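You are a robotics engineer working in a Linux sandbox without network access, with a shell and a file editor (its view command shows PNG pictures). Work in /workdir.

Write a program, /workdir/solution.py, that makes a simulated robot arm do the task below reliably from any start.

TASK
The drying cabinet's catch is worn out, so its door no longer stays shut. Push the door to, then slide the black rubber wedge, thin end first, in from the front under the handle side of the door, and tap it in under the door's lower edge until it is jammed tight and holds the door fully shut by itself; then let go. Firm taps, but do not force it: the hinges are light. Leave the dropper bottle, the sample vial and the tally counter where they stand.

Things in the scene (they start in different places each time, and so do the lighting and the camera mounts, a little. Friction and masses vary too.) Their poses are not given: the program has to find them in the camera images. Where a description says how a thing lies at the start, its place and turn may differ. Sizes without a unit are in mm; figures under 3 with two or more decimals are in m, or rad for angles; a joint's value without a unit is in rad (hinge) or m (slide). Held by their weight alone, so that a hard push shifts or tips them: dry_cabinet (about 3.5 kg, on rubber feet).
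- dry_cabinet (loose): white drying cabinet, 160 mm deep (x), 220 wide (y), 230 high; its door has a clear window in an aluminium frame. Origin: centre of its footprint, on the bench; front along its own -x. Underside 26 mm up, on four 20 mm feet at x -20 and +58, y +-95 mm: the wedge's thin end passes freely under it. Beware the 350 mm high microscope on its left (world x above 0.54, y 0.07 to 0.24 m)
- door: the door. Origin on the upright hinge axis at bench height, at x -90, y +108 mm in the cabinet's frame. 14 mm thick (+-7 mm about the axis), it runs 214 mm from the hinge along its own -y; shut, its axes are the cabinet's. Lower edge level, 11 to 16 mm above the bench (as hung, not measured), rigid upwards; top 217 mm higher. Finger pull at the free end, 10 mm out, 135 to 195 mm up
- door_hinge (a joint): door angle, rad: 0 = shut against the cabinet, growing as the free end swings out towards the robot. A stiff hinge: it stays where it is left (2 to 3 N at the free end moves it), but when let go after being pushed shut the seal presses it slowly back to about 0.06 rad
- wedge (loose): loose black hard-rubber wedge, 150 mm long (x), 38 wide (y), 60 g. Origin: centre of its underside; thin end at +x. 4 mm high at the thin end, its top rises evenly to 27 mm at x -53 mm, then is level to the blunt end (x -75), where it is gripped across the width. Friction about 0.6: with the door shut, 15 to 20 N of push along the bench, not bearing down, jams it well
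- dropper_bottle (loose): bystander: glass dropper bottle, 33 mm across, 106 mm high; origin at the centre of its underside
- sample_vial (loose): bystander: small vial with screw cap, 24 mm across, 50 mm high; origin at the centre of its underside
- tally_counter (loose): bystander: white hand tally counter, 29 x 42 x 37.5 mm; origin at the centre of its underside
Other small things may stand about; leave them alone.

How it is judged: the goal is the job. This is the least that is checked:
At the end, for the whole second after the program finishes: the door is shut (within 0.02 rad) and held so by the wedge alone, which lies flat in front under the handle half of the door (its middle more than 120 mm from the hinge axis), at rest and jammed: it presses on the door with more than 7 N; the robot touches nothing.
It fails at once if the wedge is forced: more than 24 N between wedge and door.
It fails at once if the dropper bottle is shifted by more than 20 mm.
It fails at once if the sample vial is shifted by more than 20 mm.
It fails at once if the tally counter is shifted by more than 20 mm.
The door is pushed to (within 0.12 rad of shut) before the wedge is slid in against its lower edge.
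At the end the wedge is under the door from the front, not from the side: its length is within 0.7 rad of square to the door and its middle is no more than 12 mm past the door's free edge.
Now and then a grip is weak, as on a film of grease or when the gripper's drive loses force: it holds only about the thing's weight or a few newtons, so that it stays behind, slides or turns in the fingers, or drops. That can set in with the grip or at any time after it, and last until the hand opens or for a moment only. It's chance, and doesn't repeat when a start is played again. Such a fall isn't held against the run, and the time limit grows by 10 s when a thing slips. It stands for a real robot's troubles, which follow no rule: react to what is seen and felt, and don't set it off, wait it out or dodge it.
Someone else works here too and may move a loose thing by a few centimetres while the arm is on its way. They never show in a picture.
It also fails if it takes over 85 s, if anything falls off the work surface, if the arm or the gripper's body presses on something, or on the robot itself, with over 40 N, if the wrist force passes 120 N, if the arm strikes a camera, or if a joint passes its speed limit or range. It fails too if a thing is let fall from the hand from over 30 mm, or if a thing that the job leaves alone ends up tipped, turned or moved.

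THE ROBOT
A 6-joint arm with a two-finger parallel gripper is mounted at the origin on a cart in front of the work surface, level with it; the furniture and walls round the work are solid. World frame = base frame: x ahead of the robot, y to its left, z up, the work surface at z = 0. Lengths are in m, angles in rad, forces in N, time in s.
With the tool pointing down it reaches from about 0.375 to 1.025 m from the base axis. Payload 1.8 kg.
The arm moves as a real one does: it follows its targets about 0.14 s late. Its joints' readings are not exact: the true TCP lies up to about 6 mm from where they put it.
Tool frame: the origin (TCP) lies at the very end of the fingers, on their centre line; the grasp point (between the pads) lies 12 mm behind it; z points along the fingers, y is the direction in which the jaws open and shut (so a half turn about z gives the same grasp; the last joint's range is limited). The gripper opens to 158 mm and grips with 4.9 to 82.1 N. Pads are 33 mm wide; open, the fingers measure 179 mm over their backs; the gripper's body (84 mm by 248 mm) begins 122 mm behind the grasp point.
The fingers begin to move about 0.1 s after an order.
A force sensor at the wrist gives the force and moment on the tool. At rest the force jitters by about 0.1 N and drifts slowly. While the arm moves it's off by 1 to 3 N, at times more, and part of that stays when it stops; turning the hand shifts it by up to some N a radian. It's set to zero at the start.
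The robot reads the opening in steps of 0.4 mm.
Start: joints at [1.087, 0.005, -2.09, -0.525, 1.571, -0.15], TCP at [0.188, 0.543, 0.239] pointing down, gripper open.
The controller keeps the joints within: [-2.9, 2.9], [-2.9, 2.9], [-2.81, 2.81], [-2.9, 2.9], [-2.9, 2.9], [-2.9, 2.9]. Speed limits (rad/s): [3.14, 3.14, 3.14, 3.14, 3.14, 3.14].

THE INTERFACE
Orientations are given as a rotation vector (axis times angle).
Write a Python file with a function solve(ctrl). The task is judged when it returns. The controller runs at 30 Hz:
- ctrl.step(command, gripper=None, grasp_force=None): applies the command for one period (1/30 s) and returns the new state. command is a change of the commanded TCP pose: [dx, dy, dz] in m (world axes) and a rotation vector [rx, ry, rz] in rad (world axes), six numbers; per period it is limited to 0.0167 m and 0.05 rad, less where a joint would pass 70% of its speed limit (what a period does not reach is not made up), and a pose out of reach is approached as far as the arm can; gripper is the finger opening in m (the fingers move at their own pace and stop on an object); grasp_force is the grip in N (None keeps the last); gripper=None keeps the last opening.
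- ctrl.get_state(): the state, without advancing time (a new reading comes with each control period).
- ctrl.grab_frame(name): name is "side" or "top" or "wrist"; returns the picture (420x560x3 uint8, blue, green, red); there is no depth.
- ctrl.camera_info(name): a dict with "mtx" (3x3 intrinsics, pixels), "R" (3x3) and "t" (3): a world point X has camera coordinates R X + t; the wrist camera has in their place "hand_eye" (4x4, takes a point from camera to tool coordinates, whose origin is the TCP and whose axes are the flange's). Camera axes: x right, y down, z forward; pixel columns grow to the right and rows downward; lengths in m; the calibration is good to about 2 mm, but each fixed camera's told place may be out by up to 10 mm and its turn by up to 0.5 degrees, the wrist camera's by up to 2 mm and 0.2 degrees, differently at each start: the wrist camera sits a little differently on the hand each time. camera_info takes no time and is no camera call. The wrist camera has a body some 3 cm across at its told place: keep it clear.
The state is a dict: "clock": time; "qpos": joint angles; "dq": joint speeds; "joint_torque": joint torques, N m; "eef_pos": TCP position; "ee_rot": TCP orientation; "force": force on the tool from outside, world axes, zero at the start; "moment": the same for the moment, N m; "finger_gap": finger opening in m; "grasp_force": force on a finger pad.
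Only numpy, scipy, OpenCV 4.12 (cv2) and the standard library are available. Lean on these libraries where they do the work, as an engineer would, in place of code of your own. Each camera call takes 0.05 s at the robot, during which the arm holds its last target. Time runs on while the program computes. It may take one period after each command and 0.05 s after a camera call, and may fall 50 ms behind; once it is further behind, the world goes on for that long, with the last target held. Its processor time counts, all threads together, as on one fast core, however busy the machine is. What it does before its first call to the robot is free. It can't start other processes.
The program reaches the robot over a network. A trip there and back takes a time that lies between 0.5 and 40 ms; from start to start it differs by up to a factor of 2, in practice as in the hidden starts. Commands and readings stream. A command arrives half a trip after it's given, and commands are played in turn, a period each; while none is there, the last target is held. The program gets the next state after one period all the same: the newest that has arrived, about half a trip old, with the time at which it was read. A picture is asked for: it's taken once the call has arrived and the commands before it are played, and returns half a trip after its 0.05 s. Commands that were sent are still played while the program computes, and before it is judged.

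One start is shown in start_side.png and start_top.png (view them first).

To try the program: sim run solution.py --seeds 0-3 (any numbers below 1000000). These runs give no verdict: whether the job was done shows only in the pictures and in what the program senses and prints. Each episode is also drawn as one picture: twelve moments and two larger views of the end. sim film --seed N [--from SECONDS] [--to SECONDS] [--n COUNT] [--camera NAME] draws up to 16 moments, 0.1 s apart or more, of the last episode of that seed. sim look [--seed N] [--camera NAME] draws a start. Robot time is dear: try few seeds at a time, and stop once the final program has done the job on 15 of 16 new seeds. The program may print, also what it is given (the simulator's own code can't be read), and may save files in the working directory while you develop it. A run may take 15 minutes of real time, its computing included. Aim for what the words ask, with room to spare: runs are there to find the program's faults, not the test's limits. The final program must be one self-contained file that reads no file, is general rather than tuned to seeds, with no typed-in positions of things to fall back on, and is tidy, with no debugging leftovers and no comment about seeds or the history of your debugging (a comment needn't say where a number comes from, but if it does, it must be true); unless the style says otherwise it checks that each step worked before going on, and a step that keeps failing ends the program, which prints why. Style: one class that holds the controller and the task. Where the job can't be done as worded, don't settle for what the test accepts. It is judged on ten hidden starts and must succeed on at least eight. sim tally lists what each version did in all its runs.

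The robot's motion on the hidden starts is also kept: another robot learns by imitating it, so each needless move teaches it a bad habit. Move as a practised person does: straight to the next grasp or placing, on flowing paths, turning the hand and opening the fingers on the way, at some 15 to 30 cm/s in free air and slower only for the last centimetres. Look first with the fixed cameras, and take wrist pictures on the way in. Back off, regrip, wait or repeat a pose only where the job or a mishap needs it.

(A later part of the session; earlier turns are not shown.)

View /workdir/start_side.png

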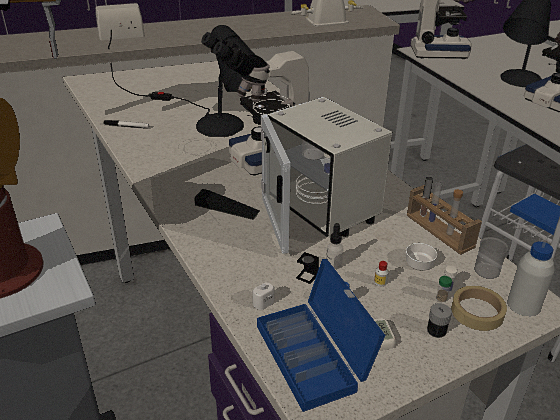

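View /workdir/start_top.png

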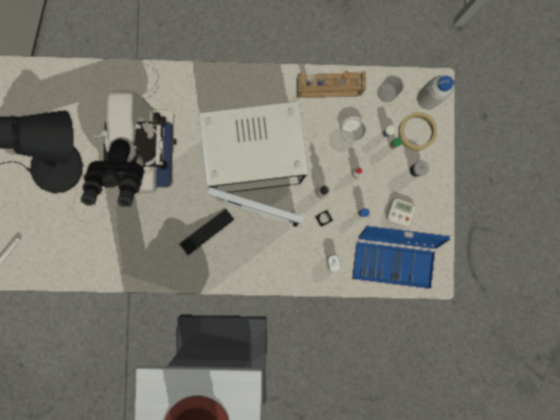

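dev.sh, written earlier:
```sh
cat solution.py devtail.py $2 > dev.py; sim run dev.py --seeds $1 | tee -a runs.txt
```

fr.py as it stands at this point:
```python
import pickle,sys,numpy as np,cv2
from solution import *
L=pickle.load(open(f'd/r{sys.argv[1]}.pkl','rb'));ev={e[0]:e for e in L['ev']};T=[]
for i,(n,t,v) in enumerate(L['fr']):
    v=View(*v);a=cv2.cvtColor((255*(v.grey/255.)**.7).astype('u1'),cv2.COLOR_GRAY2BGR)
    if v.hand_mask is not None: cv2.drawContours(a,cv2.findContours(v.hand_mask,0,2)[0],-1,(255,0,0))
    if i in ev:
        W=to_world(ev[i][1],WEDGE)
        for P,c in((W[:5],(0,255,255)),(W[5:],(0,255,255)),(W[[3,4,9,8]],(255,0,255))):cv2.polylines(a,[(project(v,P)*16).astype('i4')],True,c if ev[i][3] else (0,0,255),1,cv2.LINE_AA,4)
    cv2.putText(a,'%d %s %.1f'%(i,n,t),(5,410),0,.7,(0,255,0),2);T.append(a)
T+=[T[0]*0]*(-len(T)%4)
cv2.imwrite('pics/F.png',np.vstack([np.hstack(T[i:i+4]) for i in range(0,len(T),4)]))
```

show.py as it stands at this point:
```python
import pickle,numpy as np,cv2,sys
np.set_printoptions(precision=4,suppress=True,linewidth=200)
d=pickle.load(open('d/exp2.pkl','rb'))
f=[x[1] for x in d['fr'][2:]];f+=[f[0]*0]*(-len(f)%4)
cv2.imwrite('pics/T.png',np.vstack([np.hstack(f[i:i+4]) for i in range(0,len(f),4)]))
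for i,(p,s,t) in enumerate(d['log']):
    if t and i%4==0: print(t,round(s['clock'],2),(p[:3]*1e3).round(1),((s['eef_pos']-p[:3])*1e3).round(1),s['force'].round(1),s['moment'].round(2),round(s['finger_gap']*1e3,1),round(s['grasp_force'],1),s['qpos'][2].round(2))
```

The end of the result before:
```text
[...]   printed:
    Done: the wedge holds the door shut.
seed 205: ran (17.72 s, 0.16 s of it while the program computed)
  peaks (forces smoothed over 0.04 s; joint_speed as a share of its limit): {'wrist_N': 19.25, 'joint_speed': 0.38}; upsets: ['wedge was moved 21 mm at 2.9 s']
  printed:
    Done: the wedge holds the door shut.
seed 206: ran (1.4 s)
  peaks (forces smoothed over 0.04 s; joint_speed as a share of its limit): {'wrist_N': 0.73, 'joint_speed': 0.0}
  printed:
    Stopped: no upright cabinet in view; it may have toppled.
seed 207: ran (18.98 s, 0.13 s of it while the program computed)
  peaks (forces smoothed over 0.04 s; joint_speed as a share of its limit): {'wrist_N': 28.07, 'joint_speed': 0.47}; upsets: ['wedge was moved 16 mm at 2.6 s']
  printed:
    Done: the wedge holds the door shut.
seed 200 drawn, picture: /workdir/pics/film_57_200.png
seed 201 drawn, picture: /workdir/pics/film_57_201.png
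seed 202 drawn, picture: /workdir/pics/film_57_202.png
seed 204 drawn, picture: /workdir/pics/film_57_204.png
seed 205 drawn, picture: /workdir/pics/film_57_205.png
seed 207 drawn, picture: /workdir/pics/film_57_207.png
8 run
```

```bash
cd /workdir && cat > ends.py <<'E'
import cv2,sys,glob,numpy as np,os
R=[cv2.resize(cv2.imread(max(glob.glob(f'pics/film_*_{s}.png'),key=os.path.getmtime))[675:],None,fx=.7,fy=.7,interpolation=cv2.INTER_AREA) for s in sys.argv[1:]]
for r,s in zip(R,sys.argv[1:]): cv2.putText(r,s,(5,40),0,1,(0,0,255),2)
if len(R)%2:R.append(R[0]*0)
cv2.imwrite('pics/F.png',np.vstack([np.hstack(R[k:k+2]) for k in range(0,len(R),2)]))
E
python3 ends.py 200 201 202 204 205 207
cat > pair.py <<'E'
import cv2,sys,subprocess,numpy as np
T=[]
for s in sys.argv[1:]:
    T.append(np.hstack([cv2.imread(subprocess.run(f'sim look --seed {s} --camera {c}',shell=True,capture_output=True,text=True).stdout.split()[-1]) for c in('top','side')]))
cv2.imwrite('pics/T.png',np.vstack(T))
E
python3 pair.py 203 206
```

View /workdir/pics/F.png

View /workdir/pics/T.png

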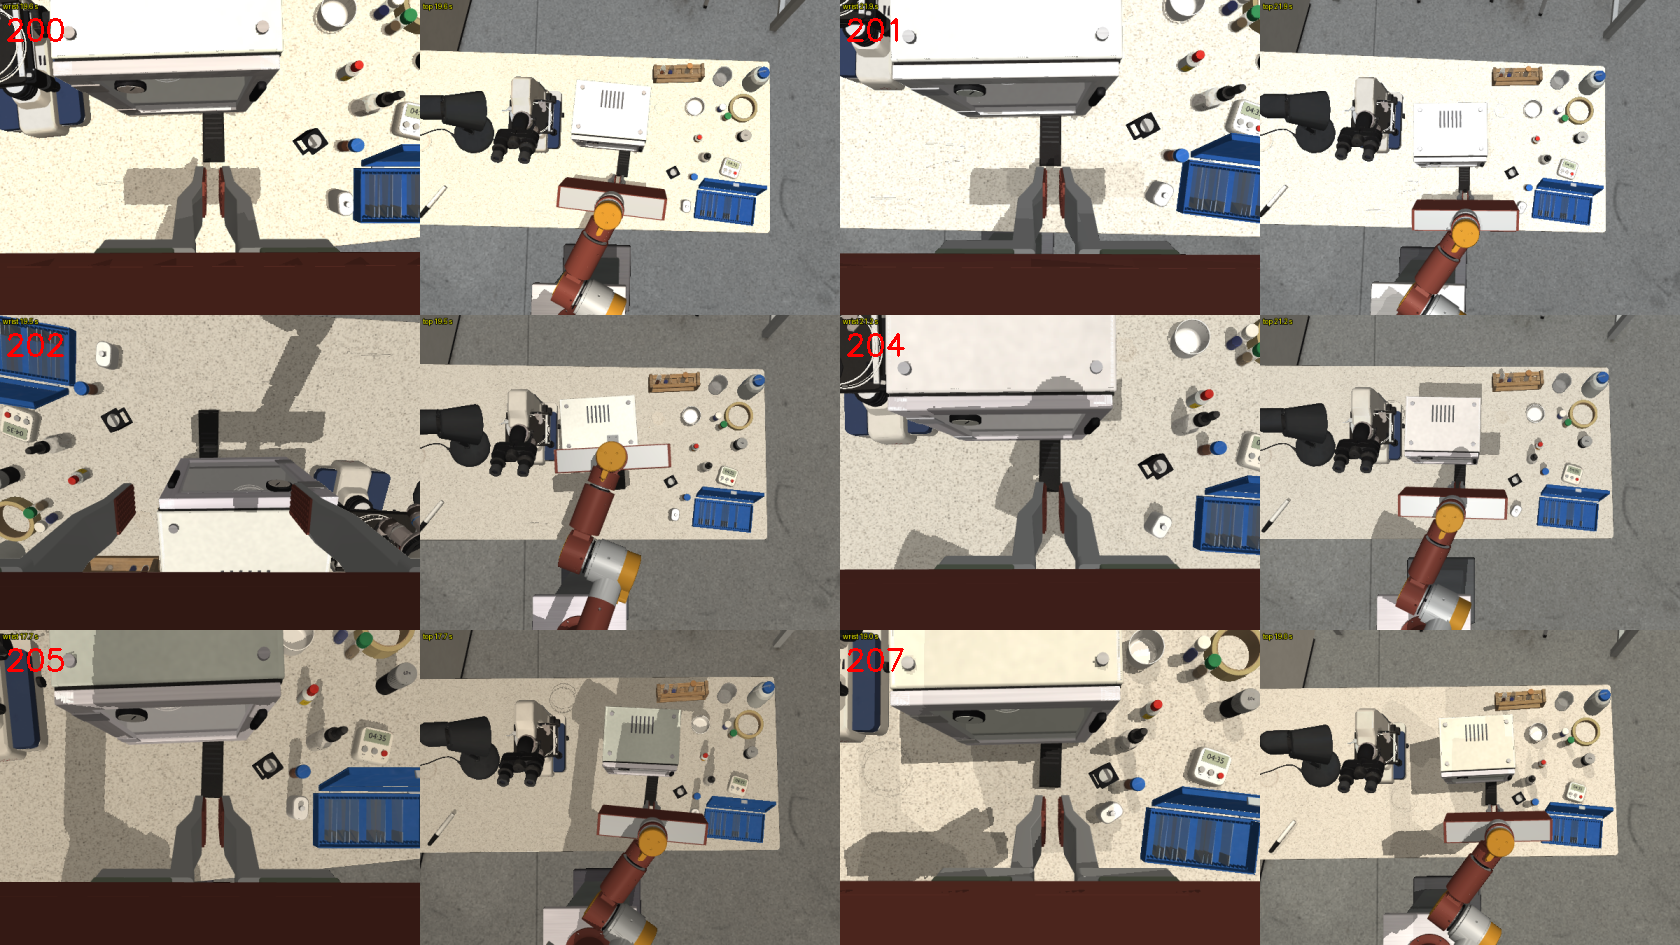

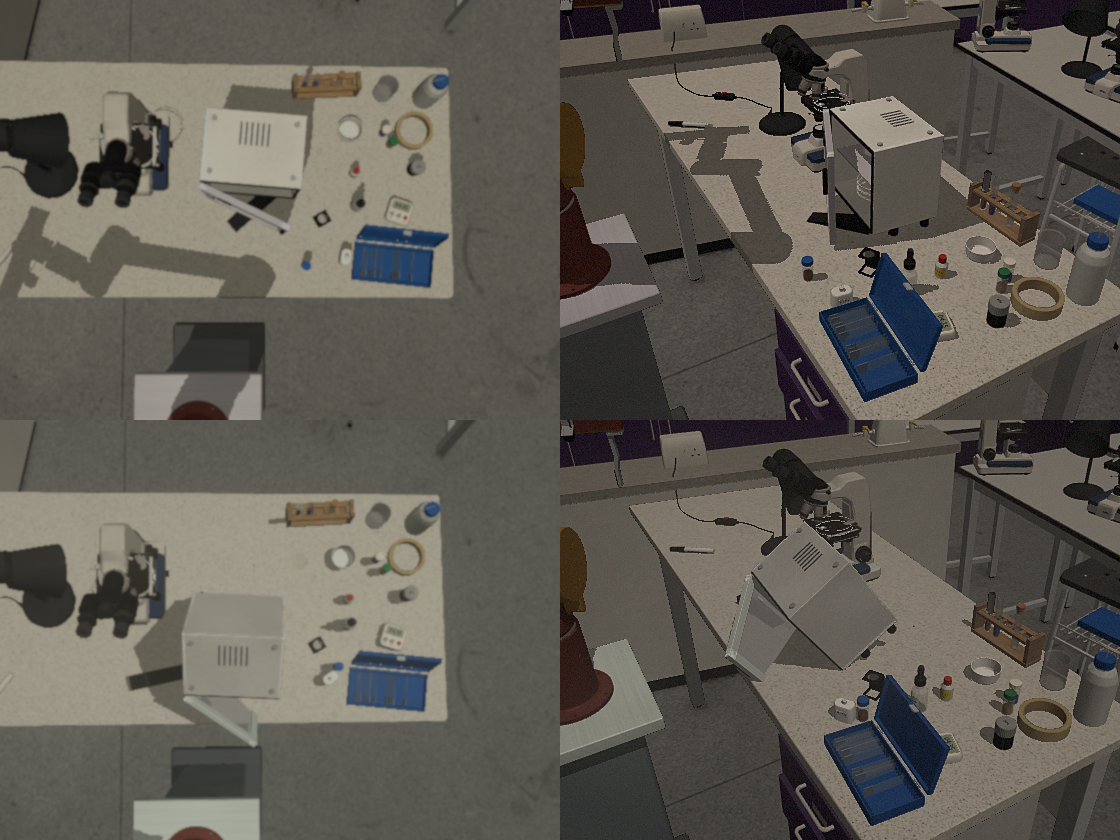

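```bash
cd /workdir && python3 - <<'E'
import pickle,cv2,glob,numpy as np,solution as S
np.set_printoptions(precision=3,suppress=True)
L=pickle.load(open('d/r387433.pkl','rb'));v=S.View(*L['fr'][0][2])
ims=[(f[3:-4],cv2.imread(f)) for f in sorted(glob.glob('L/t*.png'))]+[('203',cv2.imread('pics/T.png')[:420,:560])]
xs=np.arange(.62,.33,-.002);ys=np.arange(-.1,-.44,-.002)
G=np.stack([*np.meshgrid(xs,ys,indexing='ij'),np.full((len(xs),len(ys)),.035)],-1);px=S.project(v,G).astype('f4')
T=[]
for n,im in ims:
    r=cv2.remap(im,px,None,1)
    for y in(-.2,-.25,-.3): c=int((-.1-y)/.002);cv2.line(r,(c,0),(c,len(xs)),(0,0,255))
    cv2.putText(r,n,(2,14),0,.5,(0,255,255));T.append(r)
T+= [T[0]*0]*(-len(T)%10)
cv2.imwrite('pics/F.png',np.vstack([np.hstack(T[k:k+10]) for k in range(0,len(T),10)]))
E
```

View /workdir/pics/F.png

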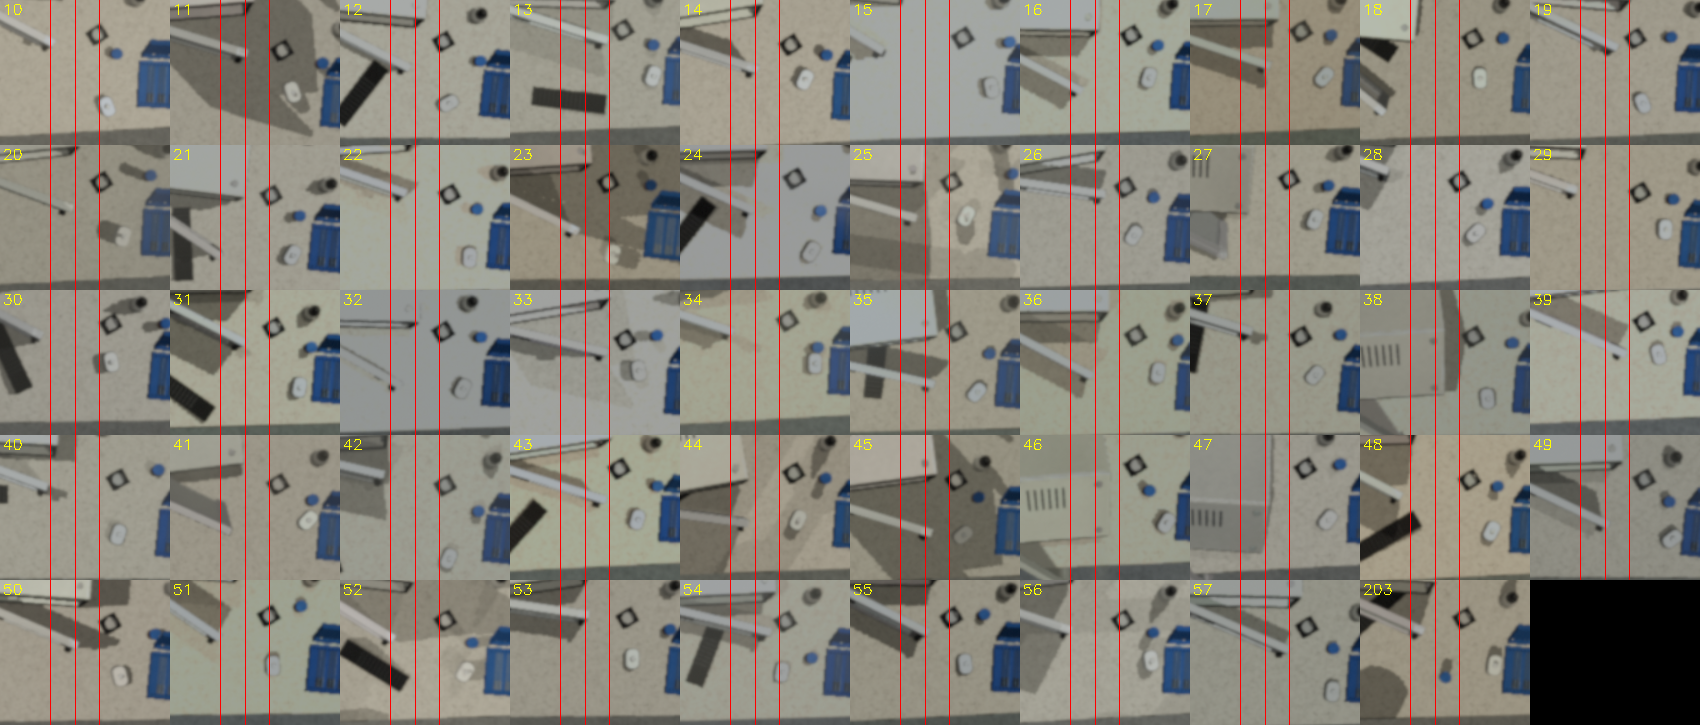

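```bash
cd /workdir && sim run solution.py --seeds 208-215 | tee -a final.txt | grep -v -E "printed|drawn" | cut -c1-240
```

```text
seed 208: ran (1.4 s)
  peaks (forces smoothed over 0.04 s; joint_speed as a share of its limit): {'wrist_N': 0.73, 'joint_speed': 0.0}
    Stopped: no upright cabinet in view; it may have toppled.
seed 209: ran (17.87 s, 0.12 s of it while the program computed)
  peaks (forces smoothed over 0.04 s; joint_speed as a share of its limit): {'wrist_N': 27.21, 'joint_speed': 0.3}
    Done: the wedge holds the door shut.
seed 210: ran (22.31 s, 0.26 s of it while the program computed)
  peaks (forces smoothed over 0.04 s; joint_speed as a share of its limit): {'wrist_N': 30.08, 'joint_speed': 0.58}; upsets: ['wedge was moved 23 mm at 2.7 s']
    Done: the wedge holds the door shut.
seed 211: ran (29.12 s, 0.33 s of it while the program computed)
  peaks (forces smoothed over 0.04 s; joint_speed as a share of its limit): {'wrist_N': 14.04, 'joint_speed': 0.47}; upsets: ['wedge was moved 22 mm at 6.5 s']
    Done: the wedge holds the door shut.
seed 212: ran (19.89 s, 0.07 s of it while the program computed)
  peaks (forces smoothed over 0.04 s; joint_speed as a share of its limit): {'wrist_N': 15.52, 'joint_speed': 0.46}
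    Done: the wedge holds the door shut.
seed 213: ran (18.92 s, 0.12 s of it while the program computed)
  peaks (forces smoothed over 0.04 s; joint_speed as a share of its limit): {'wrist_N': 15.97, 'joint_speed': 0.45}
    Done: the wedge holds the door shut.
seed 214: ran (17.49 s, 0.16 s of it while the program computed)
  peaks (forces smoothed over 0.04 s; joint_speed as a share of its limit): {'wrist_N': 19.57, 'joint_speed': 0.31}; upsets: ['wedge was moved 24 mm at 2.7 s']
    Done: the wedge holds the door shut.
seed 215: ran (19.17 s, 0.1 s of it while the program computed)
  peaks (forces smoothed over 0.04 s; joint_speed as a share of its limit): {'wrist_N': 26.41, 'joint_speed': 0.4}; upsets: ['wedge was moved 25 mm at 2.3 s']
    Done: the wedge holds the door shut.
8 run
```

```bash
cd /workdir && python3 ends.py 209 210 211 212 213 214 215; python3 pair.py 208; cp $(ls -t pics/film_*_211.png | head -1) pics/S.png
```

View /workdir/pics/F.png

View /workdir/pics/T.png

View /workdir/pics/S.png

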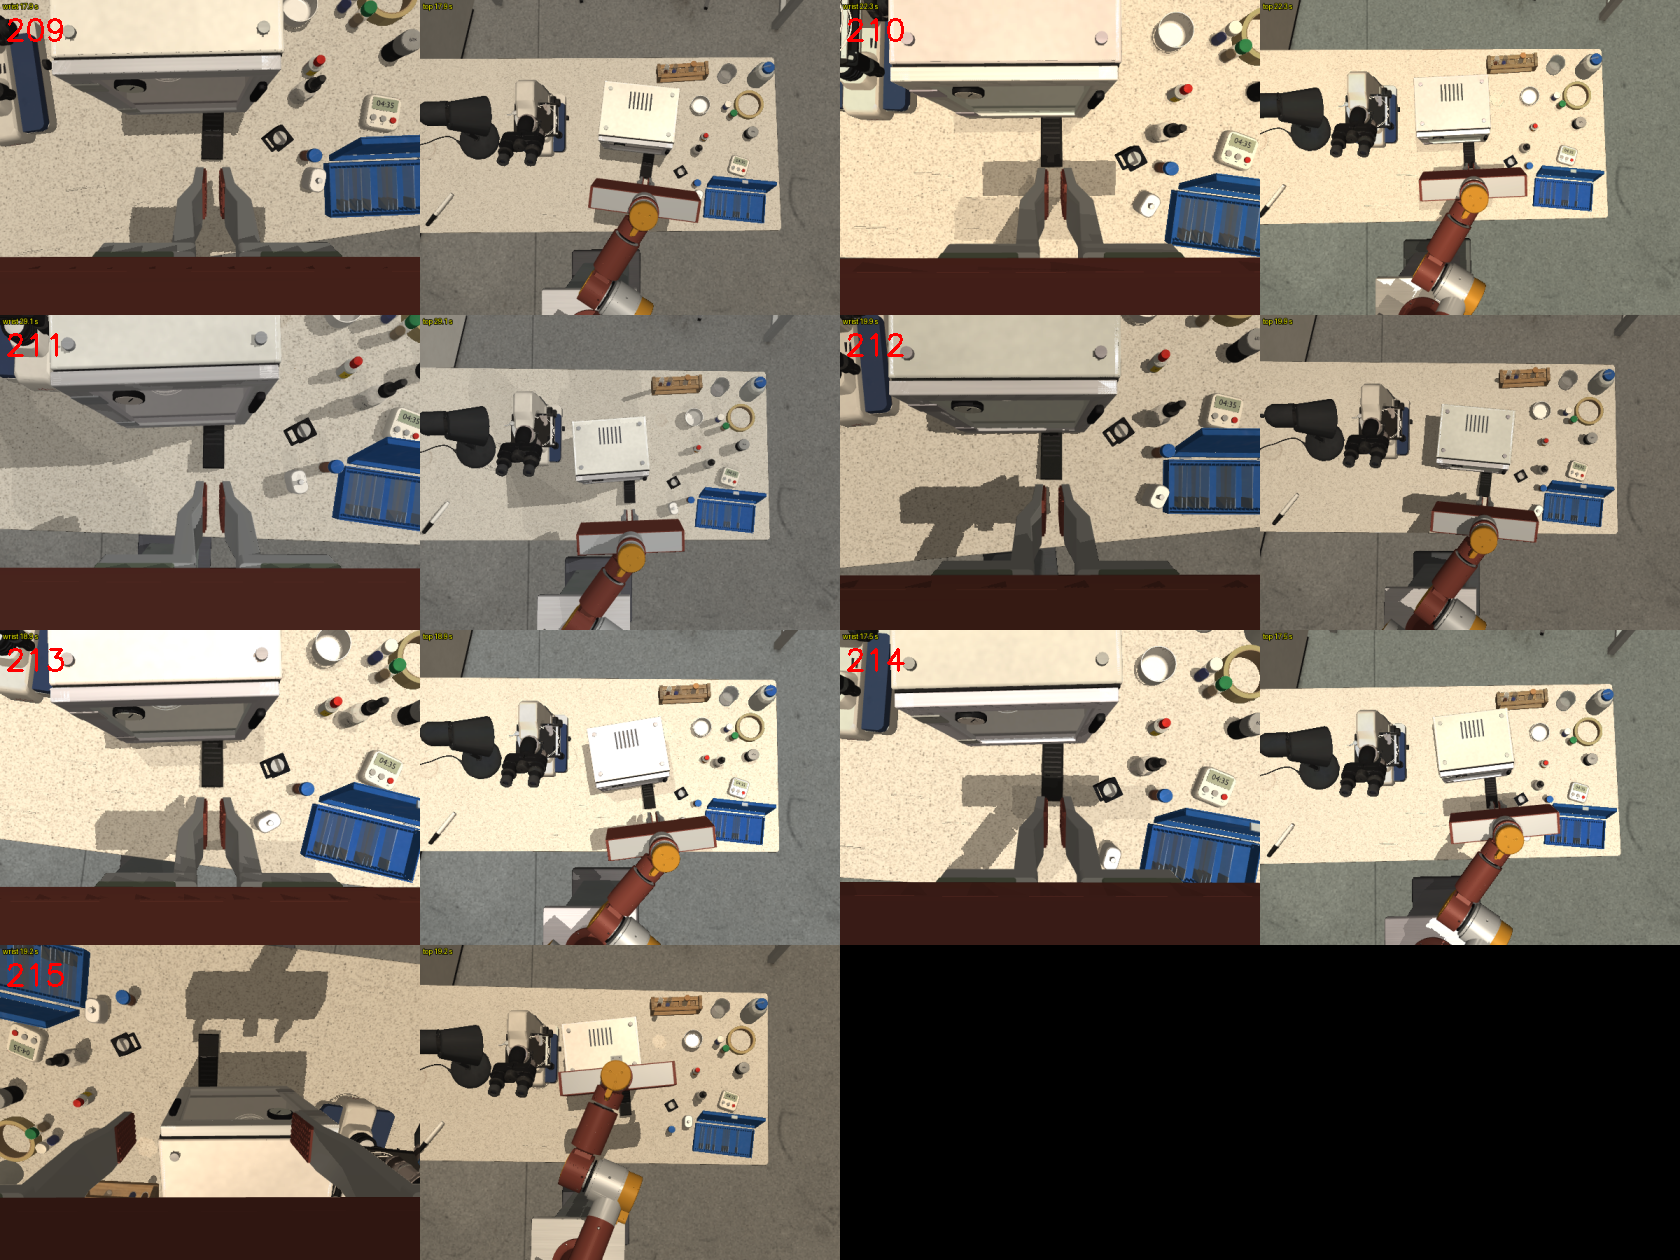

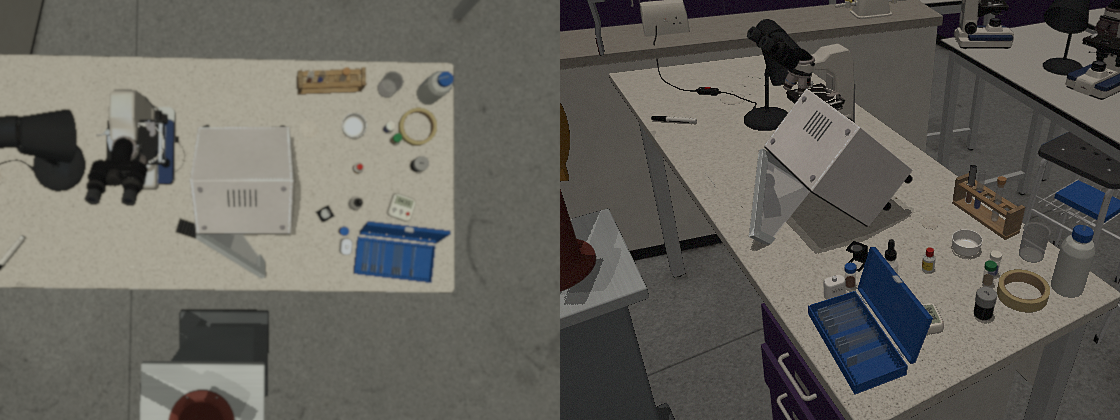

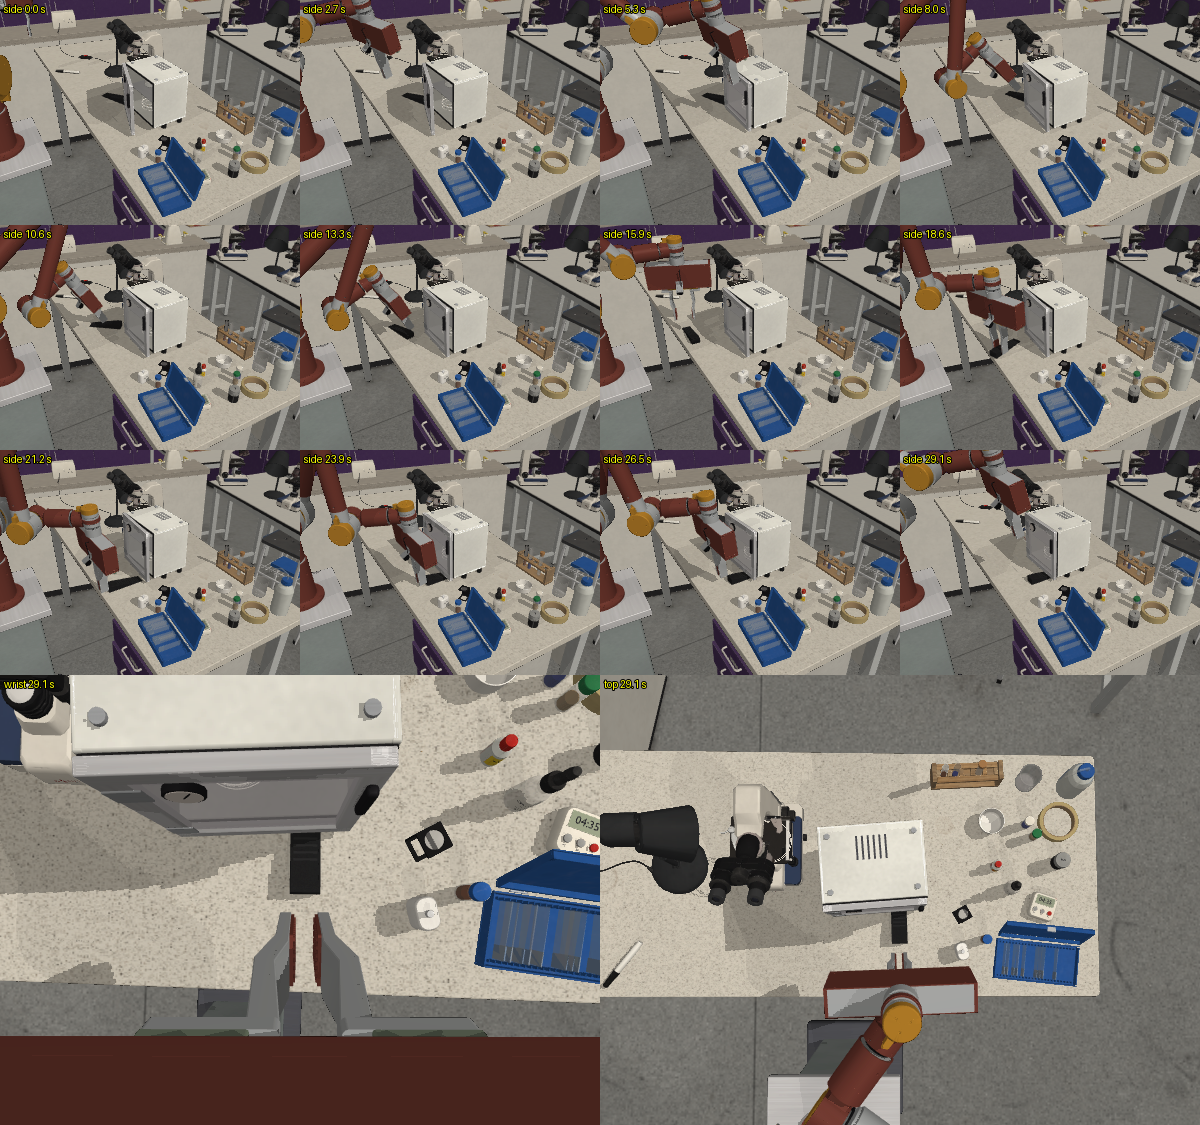

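```bash
cd /workdir && sed -i 's/felt\[:,0\].max(), reached/felt[:,0].max(), felt[:,2].max(), reached/' dev.sh; sh dev.sh 202,211 pull.py | grep -E "seed.*ran|peaks|  tap|mm:|measure" | cut -c1-400; sh dev.sh 204,210 | grep -E "seed.*ran|peaks|  tap"|cut -c1-150
```

```text
seed 202: ran (34.01 s, 0.1 s of it while the program computed)
  peaks (forces smoothed over 0.04 s; joint_speed as a share of its limit): {'wrist_N': 22.04, 'joint_speed': 0.69}
     3.97- 4.02 measure_door (array([ 0.692, -0.069,  0.052]), np.float64(0.17299999999999985))
     4.75- 4.81 measure_door (array([ 0.692, -0.068,  0.054]), np.float64(0.04299999999999994))
         tap [ 0.01   0.    11.783 -3.872 11.783 11.832 11.832  0.001]
         tap [ 0.013 -0.    13.174  0.066 12.59  15.151 12.866  0.004]
    18.14-18.19 measure_door (array([ 0.698, -0.074,  0.06 ]), np.float64(0.001999999999999981))
    mm:F/Fz 0.0:-0.1/0.0 0.0:0.0/0.1 0.0:0.1/-0.1 0.8:0.1/0.1 0.8:-0.1/1.2
    mm:F/Fz -0.0:0.1/1.1 0.7:4.3/-3.3 1.9:4.7/-2.6 2.9:5.2/-3.6 4.0:4.9/-3.7 4.5:3.4/-1.2 4.5:3.4/4.3 4.9:7.9/2.6 5.7:8.9/4.6 8.3:7.2/1.7 10.2:6.4/1.1 11.7:6.3/1.2 13.2:6.2/1.2 14.7:5.9/1.0 16.2:5.8/1.0 17.8:5.4/0.6 19.1:5.5/0.1 20.4:5.2/0.4 22.9:4.1/-1.7 23.9:3.3/-4.1 24.4:3.7/-5.8 24.6:3.6/-7.1
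    mm:F/Fz 0.0:2.8/-5.0 0.0:4.3/2.4 2.4:6.2/2.0
    mm:F/Fz 0.2:5.4/1.0 1.8:4.2/3.3 1.8:6.8/7.5 1.9:8.2/11.3 2.4:10.4/11.9 3.7:11.4/12.8 5.5:11.9/13.4 7.5:12.1/14.2 9.4:12.6/15.1 11.3:13.6/17.9
seed 211: ran (43.38 s, 0.28 s of it while the program computed)
  peaks (forces smoothed over 0.04 s; joint_speed as a share of its limit): {'wrist_N': 21.72, 'joint_speed': 0.47}; upsets: ['wedge was moved 22 mm at 6.5 s']
     3.97- 4.02 measure_door (array([ 0.626, -0.095,  0.037]), np.float64(0.009999999999999974))
     4.92- 4.97 measure_door (array([ 0.625, -0.094,  0.037]), np.float64(0.009999999999999972))
         tap [ 0.01   0.     9.579 -4.986  9.579  9.65   9.65   0.001]
         tap [ 0.013 -0.    10.746 -5.055 10.746 11.601 11.088  0.003]
         tap [ 0.016 -0.001 12.471 -2.442 11.874 14.232 12.441  0.004]
         tap [ 0.019 -0.001 12.515 -5.923 12.515 13.187 13.187  0.006]
    27.72-27.77 measure_door (array([ 0.636, -0.094,  0.069]), np.float64(-0.006000000000000012))
    mm:F/Fz 0.0:0.1/-0.0 0.0:-0.1/-0.1 0.0:-0.0/-0.0 0.5:0.0/-1.8 0.5:-0.7/-2.6
    mm:F/Fz 0.0:-5.3/4.8 0.0:-5.3/4.5 -0.0:-0.2/-6.9 -0.0:0.2/-6.8 0.0:-0.1/-0.7 0.0:2.8/3.3 0.7:7.8/2.2 1.5:8.5/3.6 3.9:7.6/1.5 5.8:6.7/0.6 7.2:6.9/0.9 8.7:6.7/0.8 10.3:6.1/0.3 11.7:6.2/0.1 13.0:5.7/0.1 14.3:6.0/0.0 15.5:5.6/0.6 16.8:5.4/-0.1 18.1:5.5/-0.0 19.3:5.4/0.2 20.7:5.1/-0.0 22.1:5.1/0.2
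    mm:F/Fz 0.5:4.4/-0.8 3.7:3.5/-3.3 4.6:3.1/-6.3
    mm:F/Fz 0.0:2.0/2.6 0.5:-0.7/15.3 0.4:5.2/12.0 0.7:9.4/10.5 1.5:11.3/12.8 3.3:11.5/13.5 5.4:11.6/14.7 7.6:12.2/15.3 9.6:13.5/17.3 13.7:11.4/14.8
seed 204: ran (21.27 s, 0.35 s of it while the program computed)
  peaks (forces smoothed over 0.04 s; joint_speed as a share of its limit): {'wrist_N': 27.11, 'joint_speed': 0.62}
         tap [ 0.01   0.    13.53   4.914 10.581 15.842 10.663  0.004]
         tap [ 0.013  0.    21.52   8.565 16.381 23.249 16.595  0.002]
seed 210: ran (21.92 s, 0.21 s of it while the program computed)
  peaks (forces smoothed over 0.04 s; joint_speed as a share of its limit): {'wrist_N': 31.19, 'joint_speed': 0.62}; upsets: ['wedge was moved 23 mm a
         tap [ 0.01   0.     6.909 -3.376  6.909  7.272  7.272  0.005]
         tap [ 0.013 -0.     9.002 -2.186  9.002 13.985  9.996  0.007]
         tap [ 0.016 -0.001 24.278 10.35  18.067 26.58  18.247  0.003]
```

```bash
cd /workdir && sim run solution.py --seeds 216-219 | tee -a final.txt | grep -v -E "printed|drawn" | cut -c1-240; sim tally | tail -14 | cut -c1-220
```

```text
seed 216: ran (24.58 s, 0.42 s of it while the program computed)
  peaks (forces smoothed over 0.04 s; joint_speed as a share of its limit): {'wrist_N': 20.87, 'joint_speed': 0.55}; upsets: ['wedge was moved 17 mm at 2.4 s']
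    Done: the wedge holds the door shut.
seed 217: ran (18.35 s, 0.07 s of it while the program computed)
  peaks (forces smoothed over 0.04 s; joint_speed as a share of its limit): {'wrist_N': 25.27, 'joint_speed': 0.44}
    Done: the wedge holds the door shut.
seed 218: ran (17.13 s)
  peaks (forces smoothed over 0.04 s; joint_speed as a share of its limit): {'wrist_N': 25.57, 'joint_speed': 0.37}; upsets: ['wedge was moved 30 mm at 2.4 s']
    Done: the wedge holds the door shut.
seed 219: ran (17.07 s, 0.11 s of it while the program computed)
  peaks (forces smoothed over 0.04 s; joint_speed as a share of its limit): {'wrist_N': 19.8, 'joint_speed': 0.34}; upsets: ['wedge was moved 19 mm at 2.1 s']
    Done: the wedge holds the door shut.
4 run
versions 1-7: 21 runs
version 8, dev.py: 4 runs, on seeds 12,16,22,49; peak wrist force 25 N, highest fall 1 mm, largest shift of a thing to be left alone 0 mm
version 9, dev.py: 1 runs, on seeds 22; peak wrist force 9 N, highest fall 0 mm, largest shift of a thing to be left alone 0 mm
version 10, dev.py: 4 runs, on seeds 5,12,16,22; peak wrist force 26 N, highest fall 1 mm, largest shift of a thing to be left alone 0 mm
version 11, dev.py: 8 runs, on seeds 100-107; peak wrist force 26 N, highest fall 17 mm, largest shift of a thing to be left alone 0 mm
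version 12, dev.py: 3 runs, on seeds 18,35,100; peak wrist force 17 N, highest fall 1 mm, largest shift of a thing to be left alone 0 mm
version 13, dev.py: 3 runs, on seeds 108-110; peak wrist force 48 N, highest fall 2 mm, largest shift of a thing to be left alone 0 mm
version 14, dev.py: 1 runs, on seeds 110; peak wrist force 30 N, highest fall 1 mm, largest shift of a thing to be left alone 0 mm
version 15, dev.py: 1 runs, on seeds 109; peak wrist force 118 N, highest fall 4 mm, largest shift of a thing to be left alone 0 mm
version 16, dev.py: 3 runs, on seeds 104,108-109; peak wrist force 29 N, highest fall 0 mm, largest shift of a thing to be left alone 0 mm
version 17, solution.py as it stands: 20 runs, on seeds 200-219; peak wrist force 31 N, highest fall 16 mm, largest shift of a thing to be left alone 0 mm
version 18, dev.py: 2 runs, on seeds 202,211; peak wrist force 22 N, highest fall 0 mm, largest shift of a thing to be left alone 0 mm
version 19, dev.py: 2 runs, on seeds 204,210; peak wrist force 31 N, highest fall 0 mm, largest shift of a thing to be left alone 0 mm
```

```bash
cd /workdir && python3 ends.py 216 217 218 219; grep -c Done final.txt; grep -c "was moved" final.txt; grep -i -E "fall|slip|weak|drop" final.txt; grep -n -E "open\(|pickle|print\(|import " solution.py; sim tally | grep -v "^version" | head
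```

View /workdir/pics/F.png

```text
17
9
12:from collections import deque, namedtuple
13:from itertools import product
15:import cv2
16:import numpy as np
17:from scipy.interpolate import BSpline
18:from scipy.ndimage import minimum_filter1d
19:from scipy.optimize import least_squares
20:from scipy.spatial.transform import Rotation
1029:        print(f"Stopped: {reason}.")
1031:        print("Done: the wedge holds the door shut.")
```

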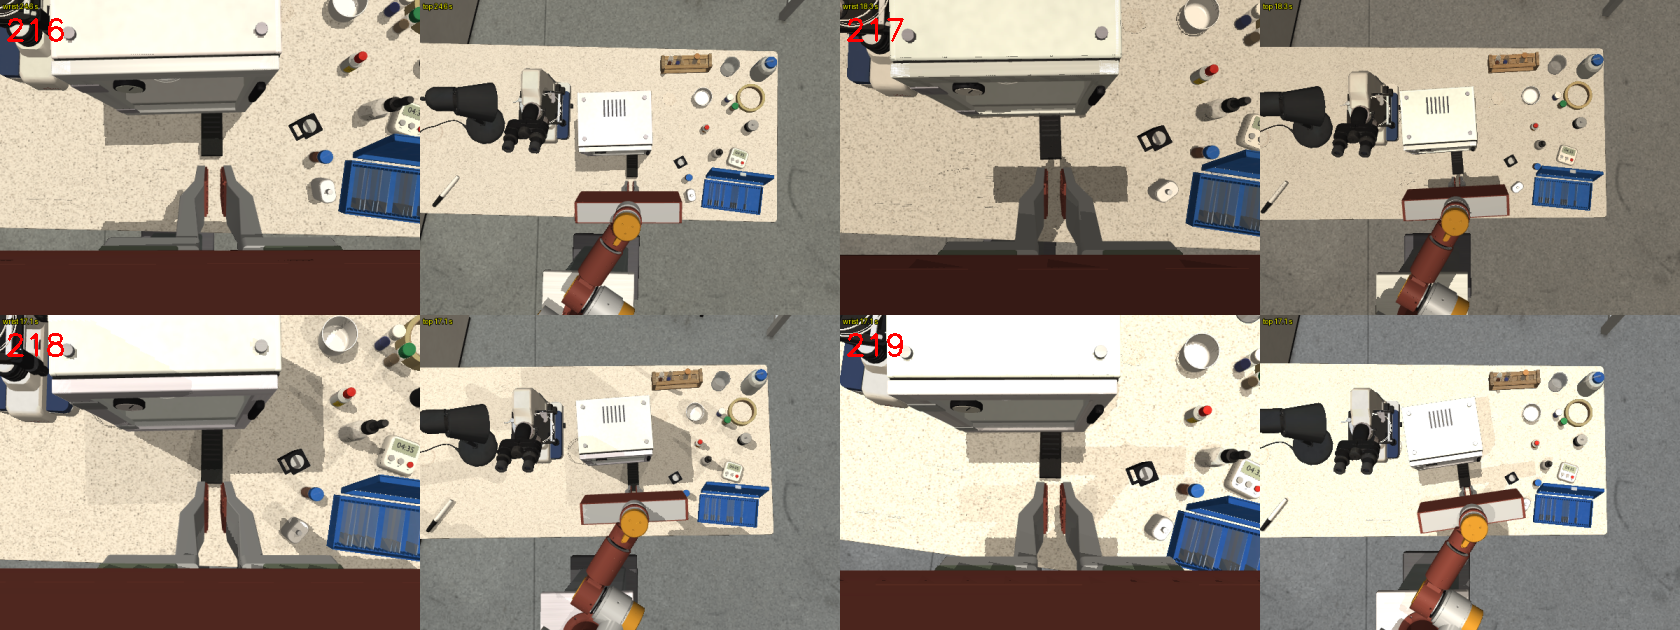

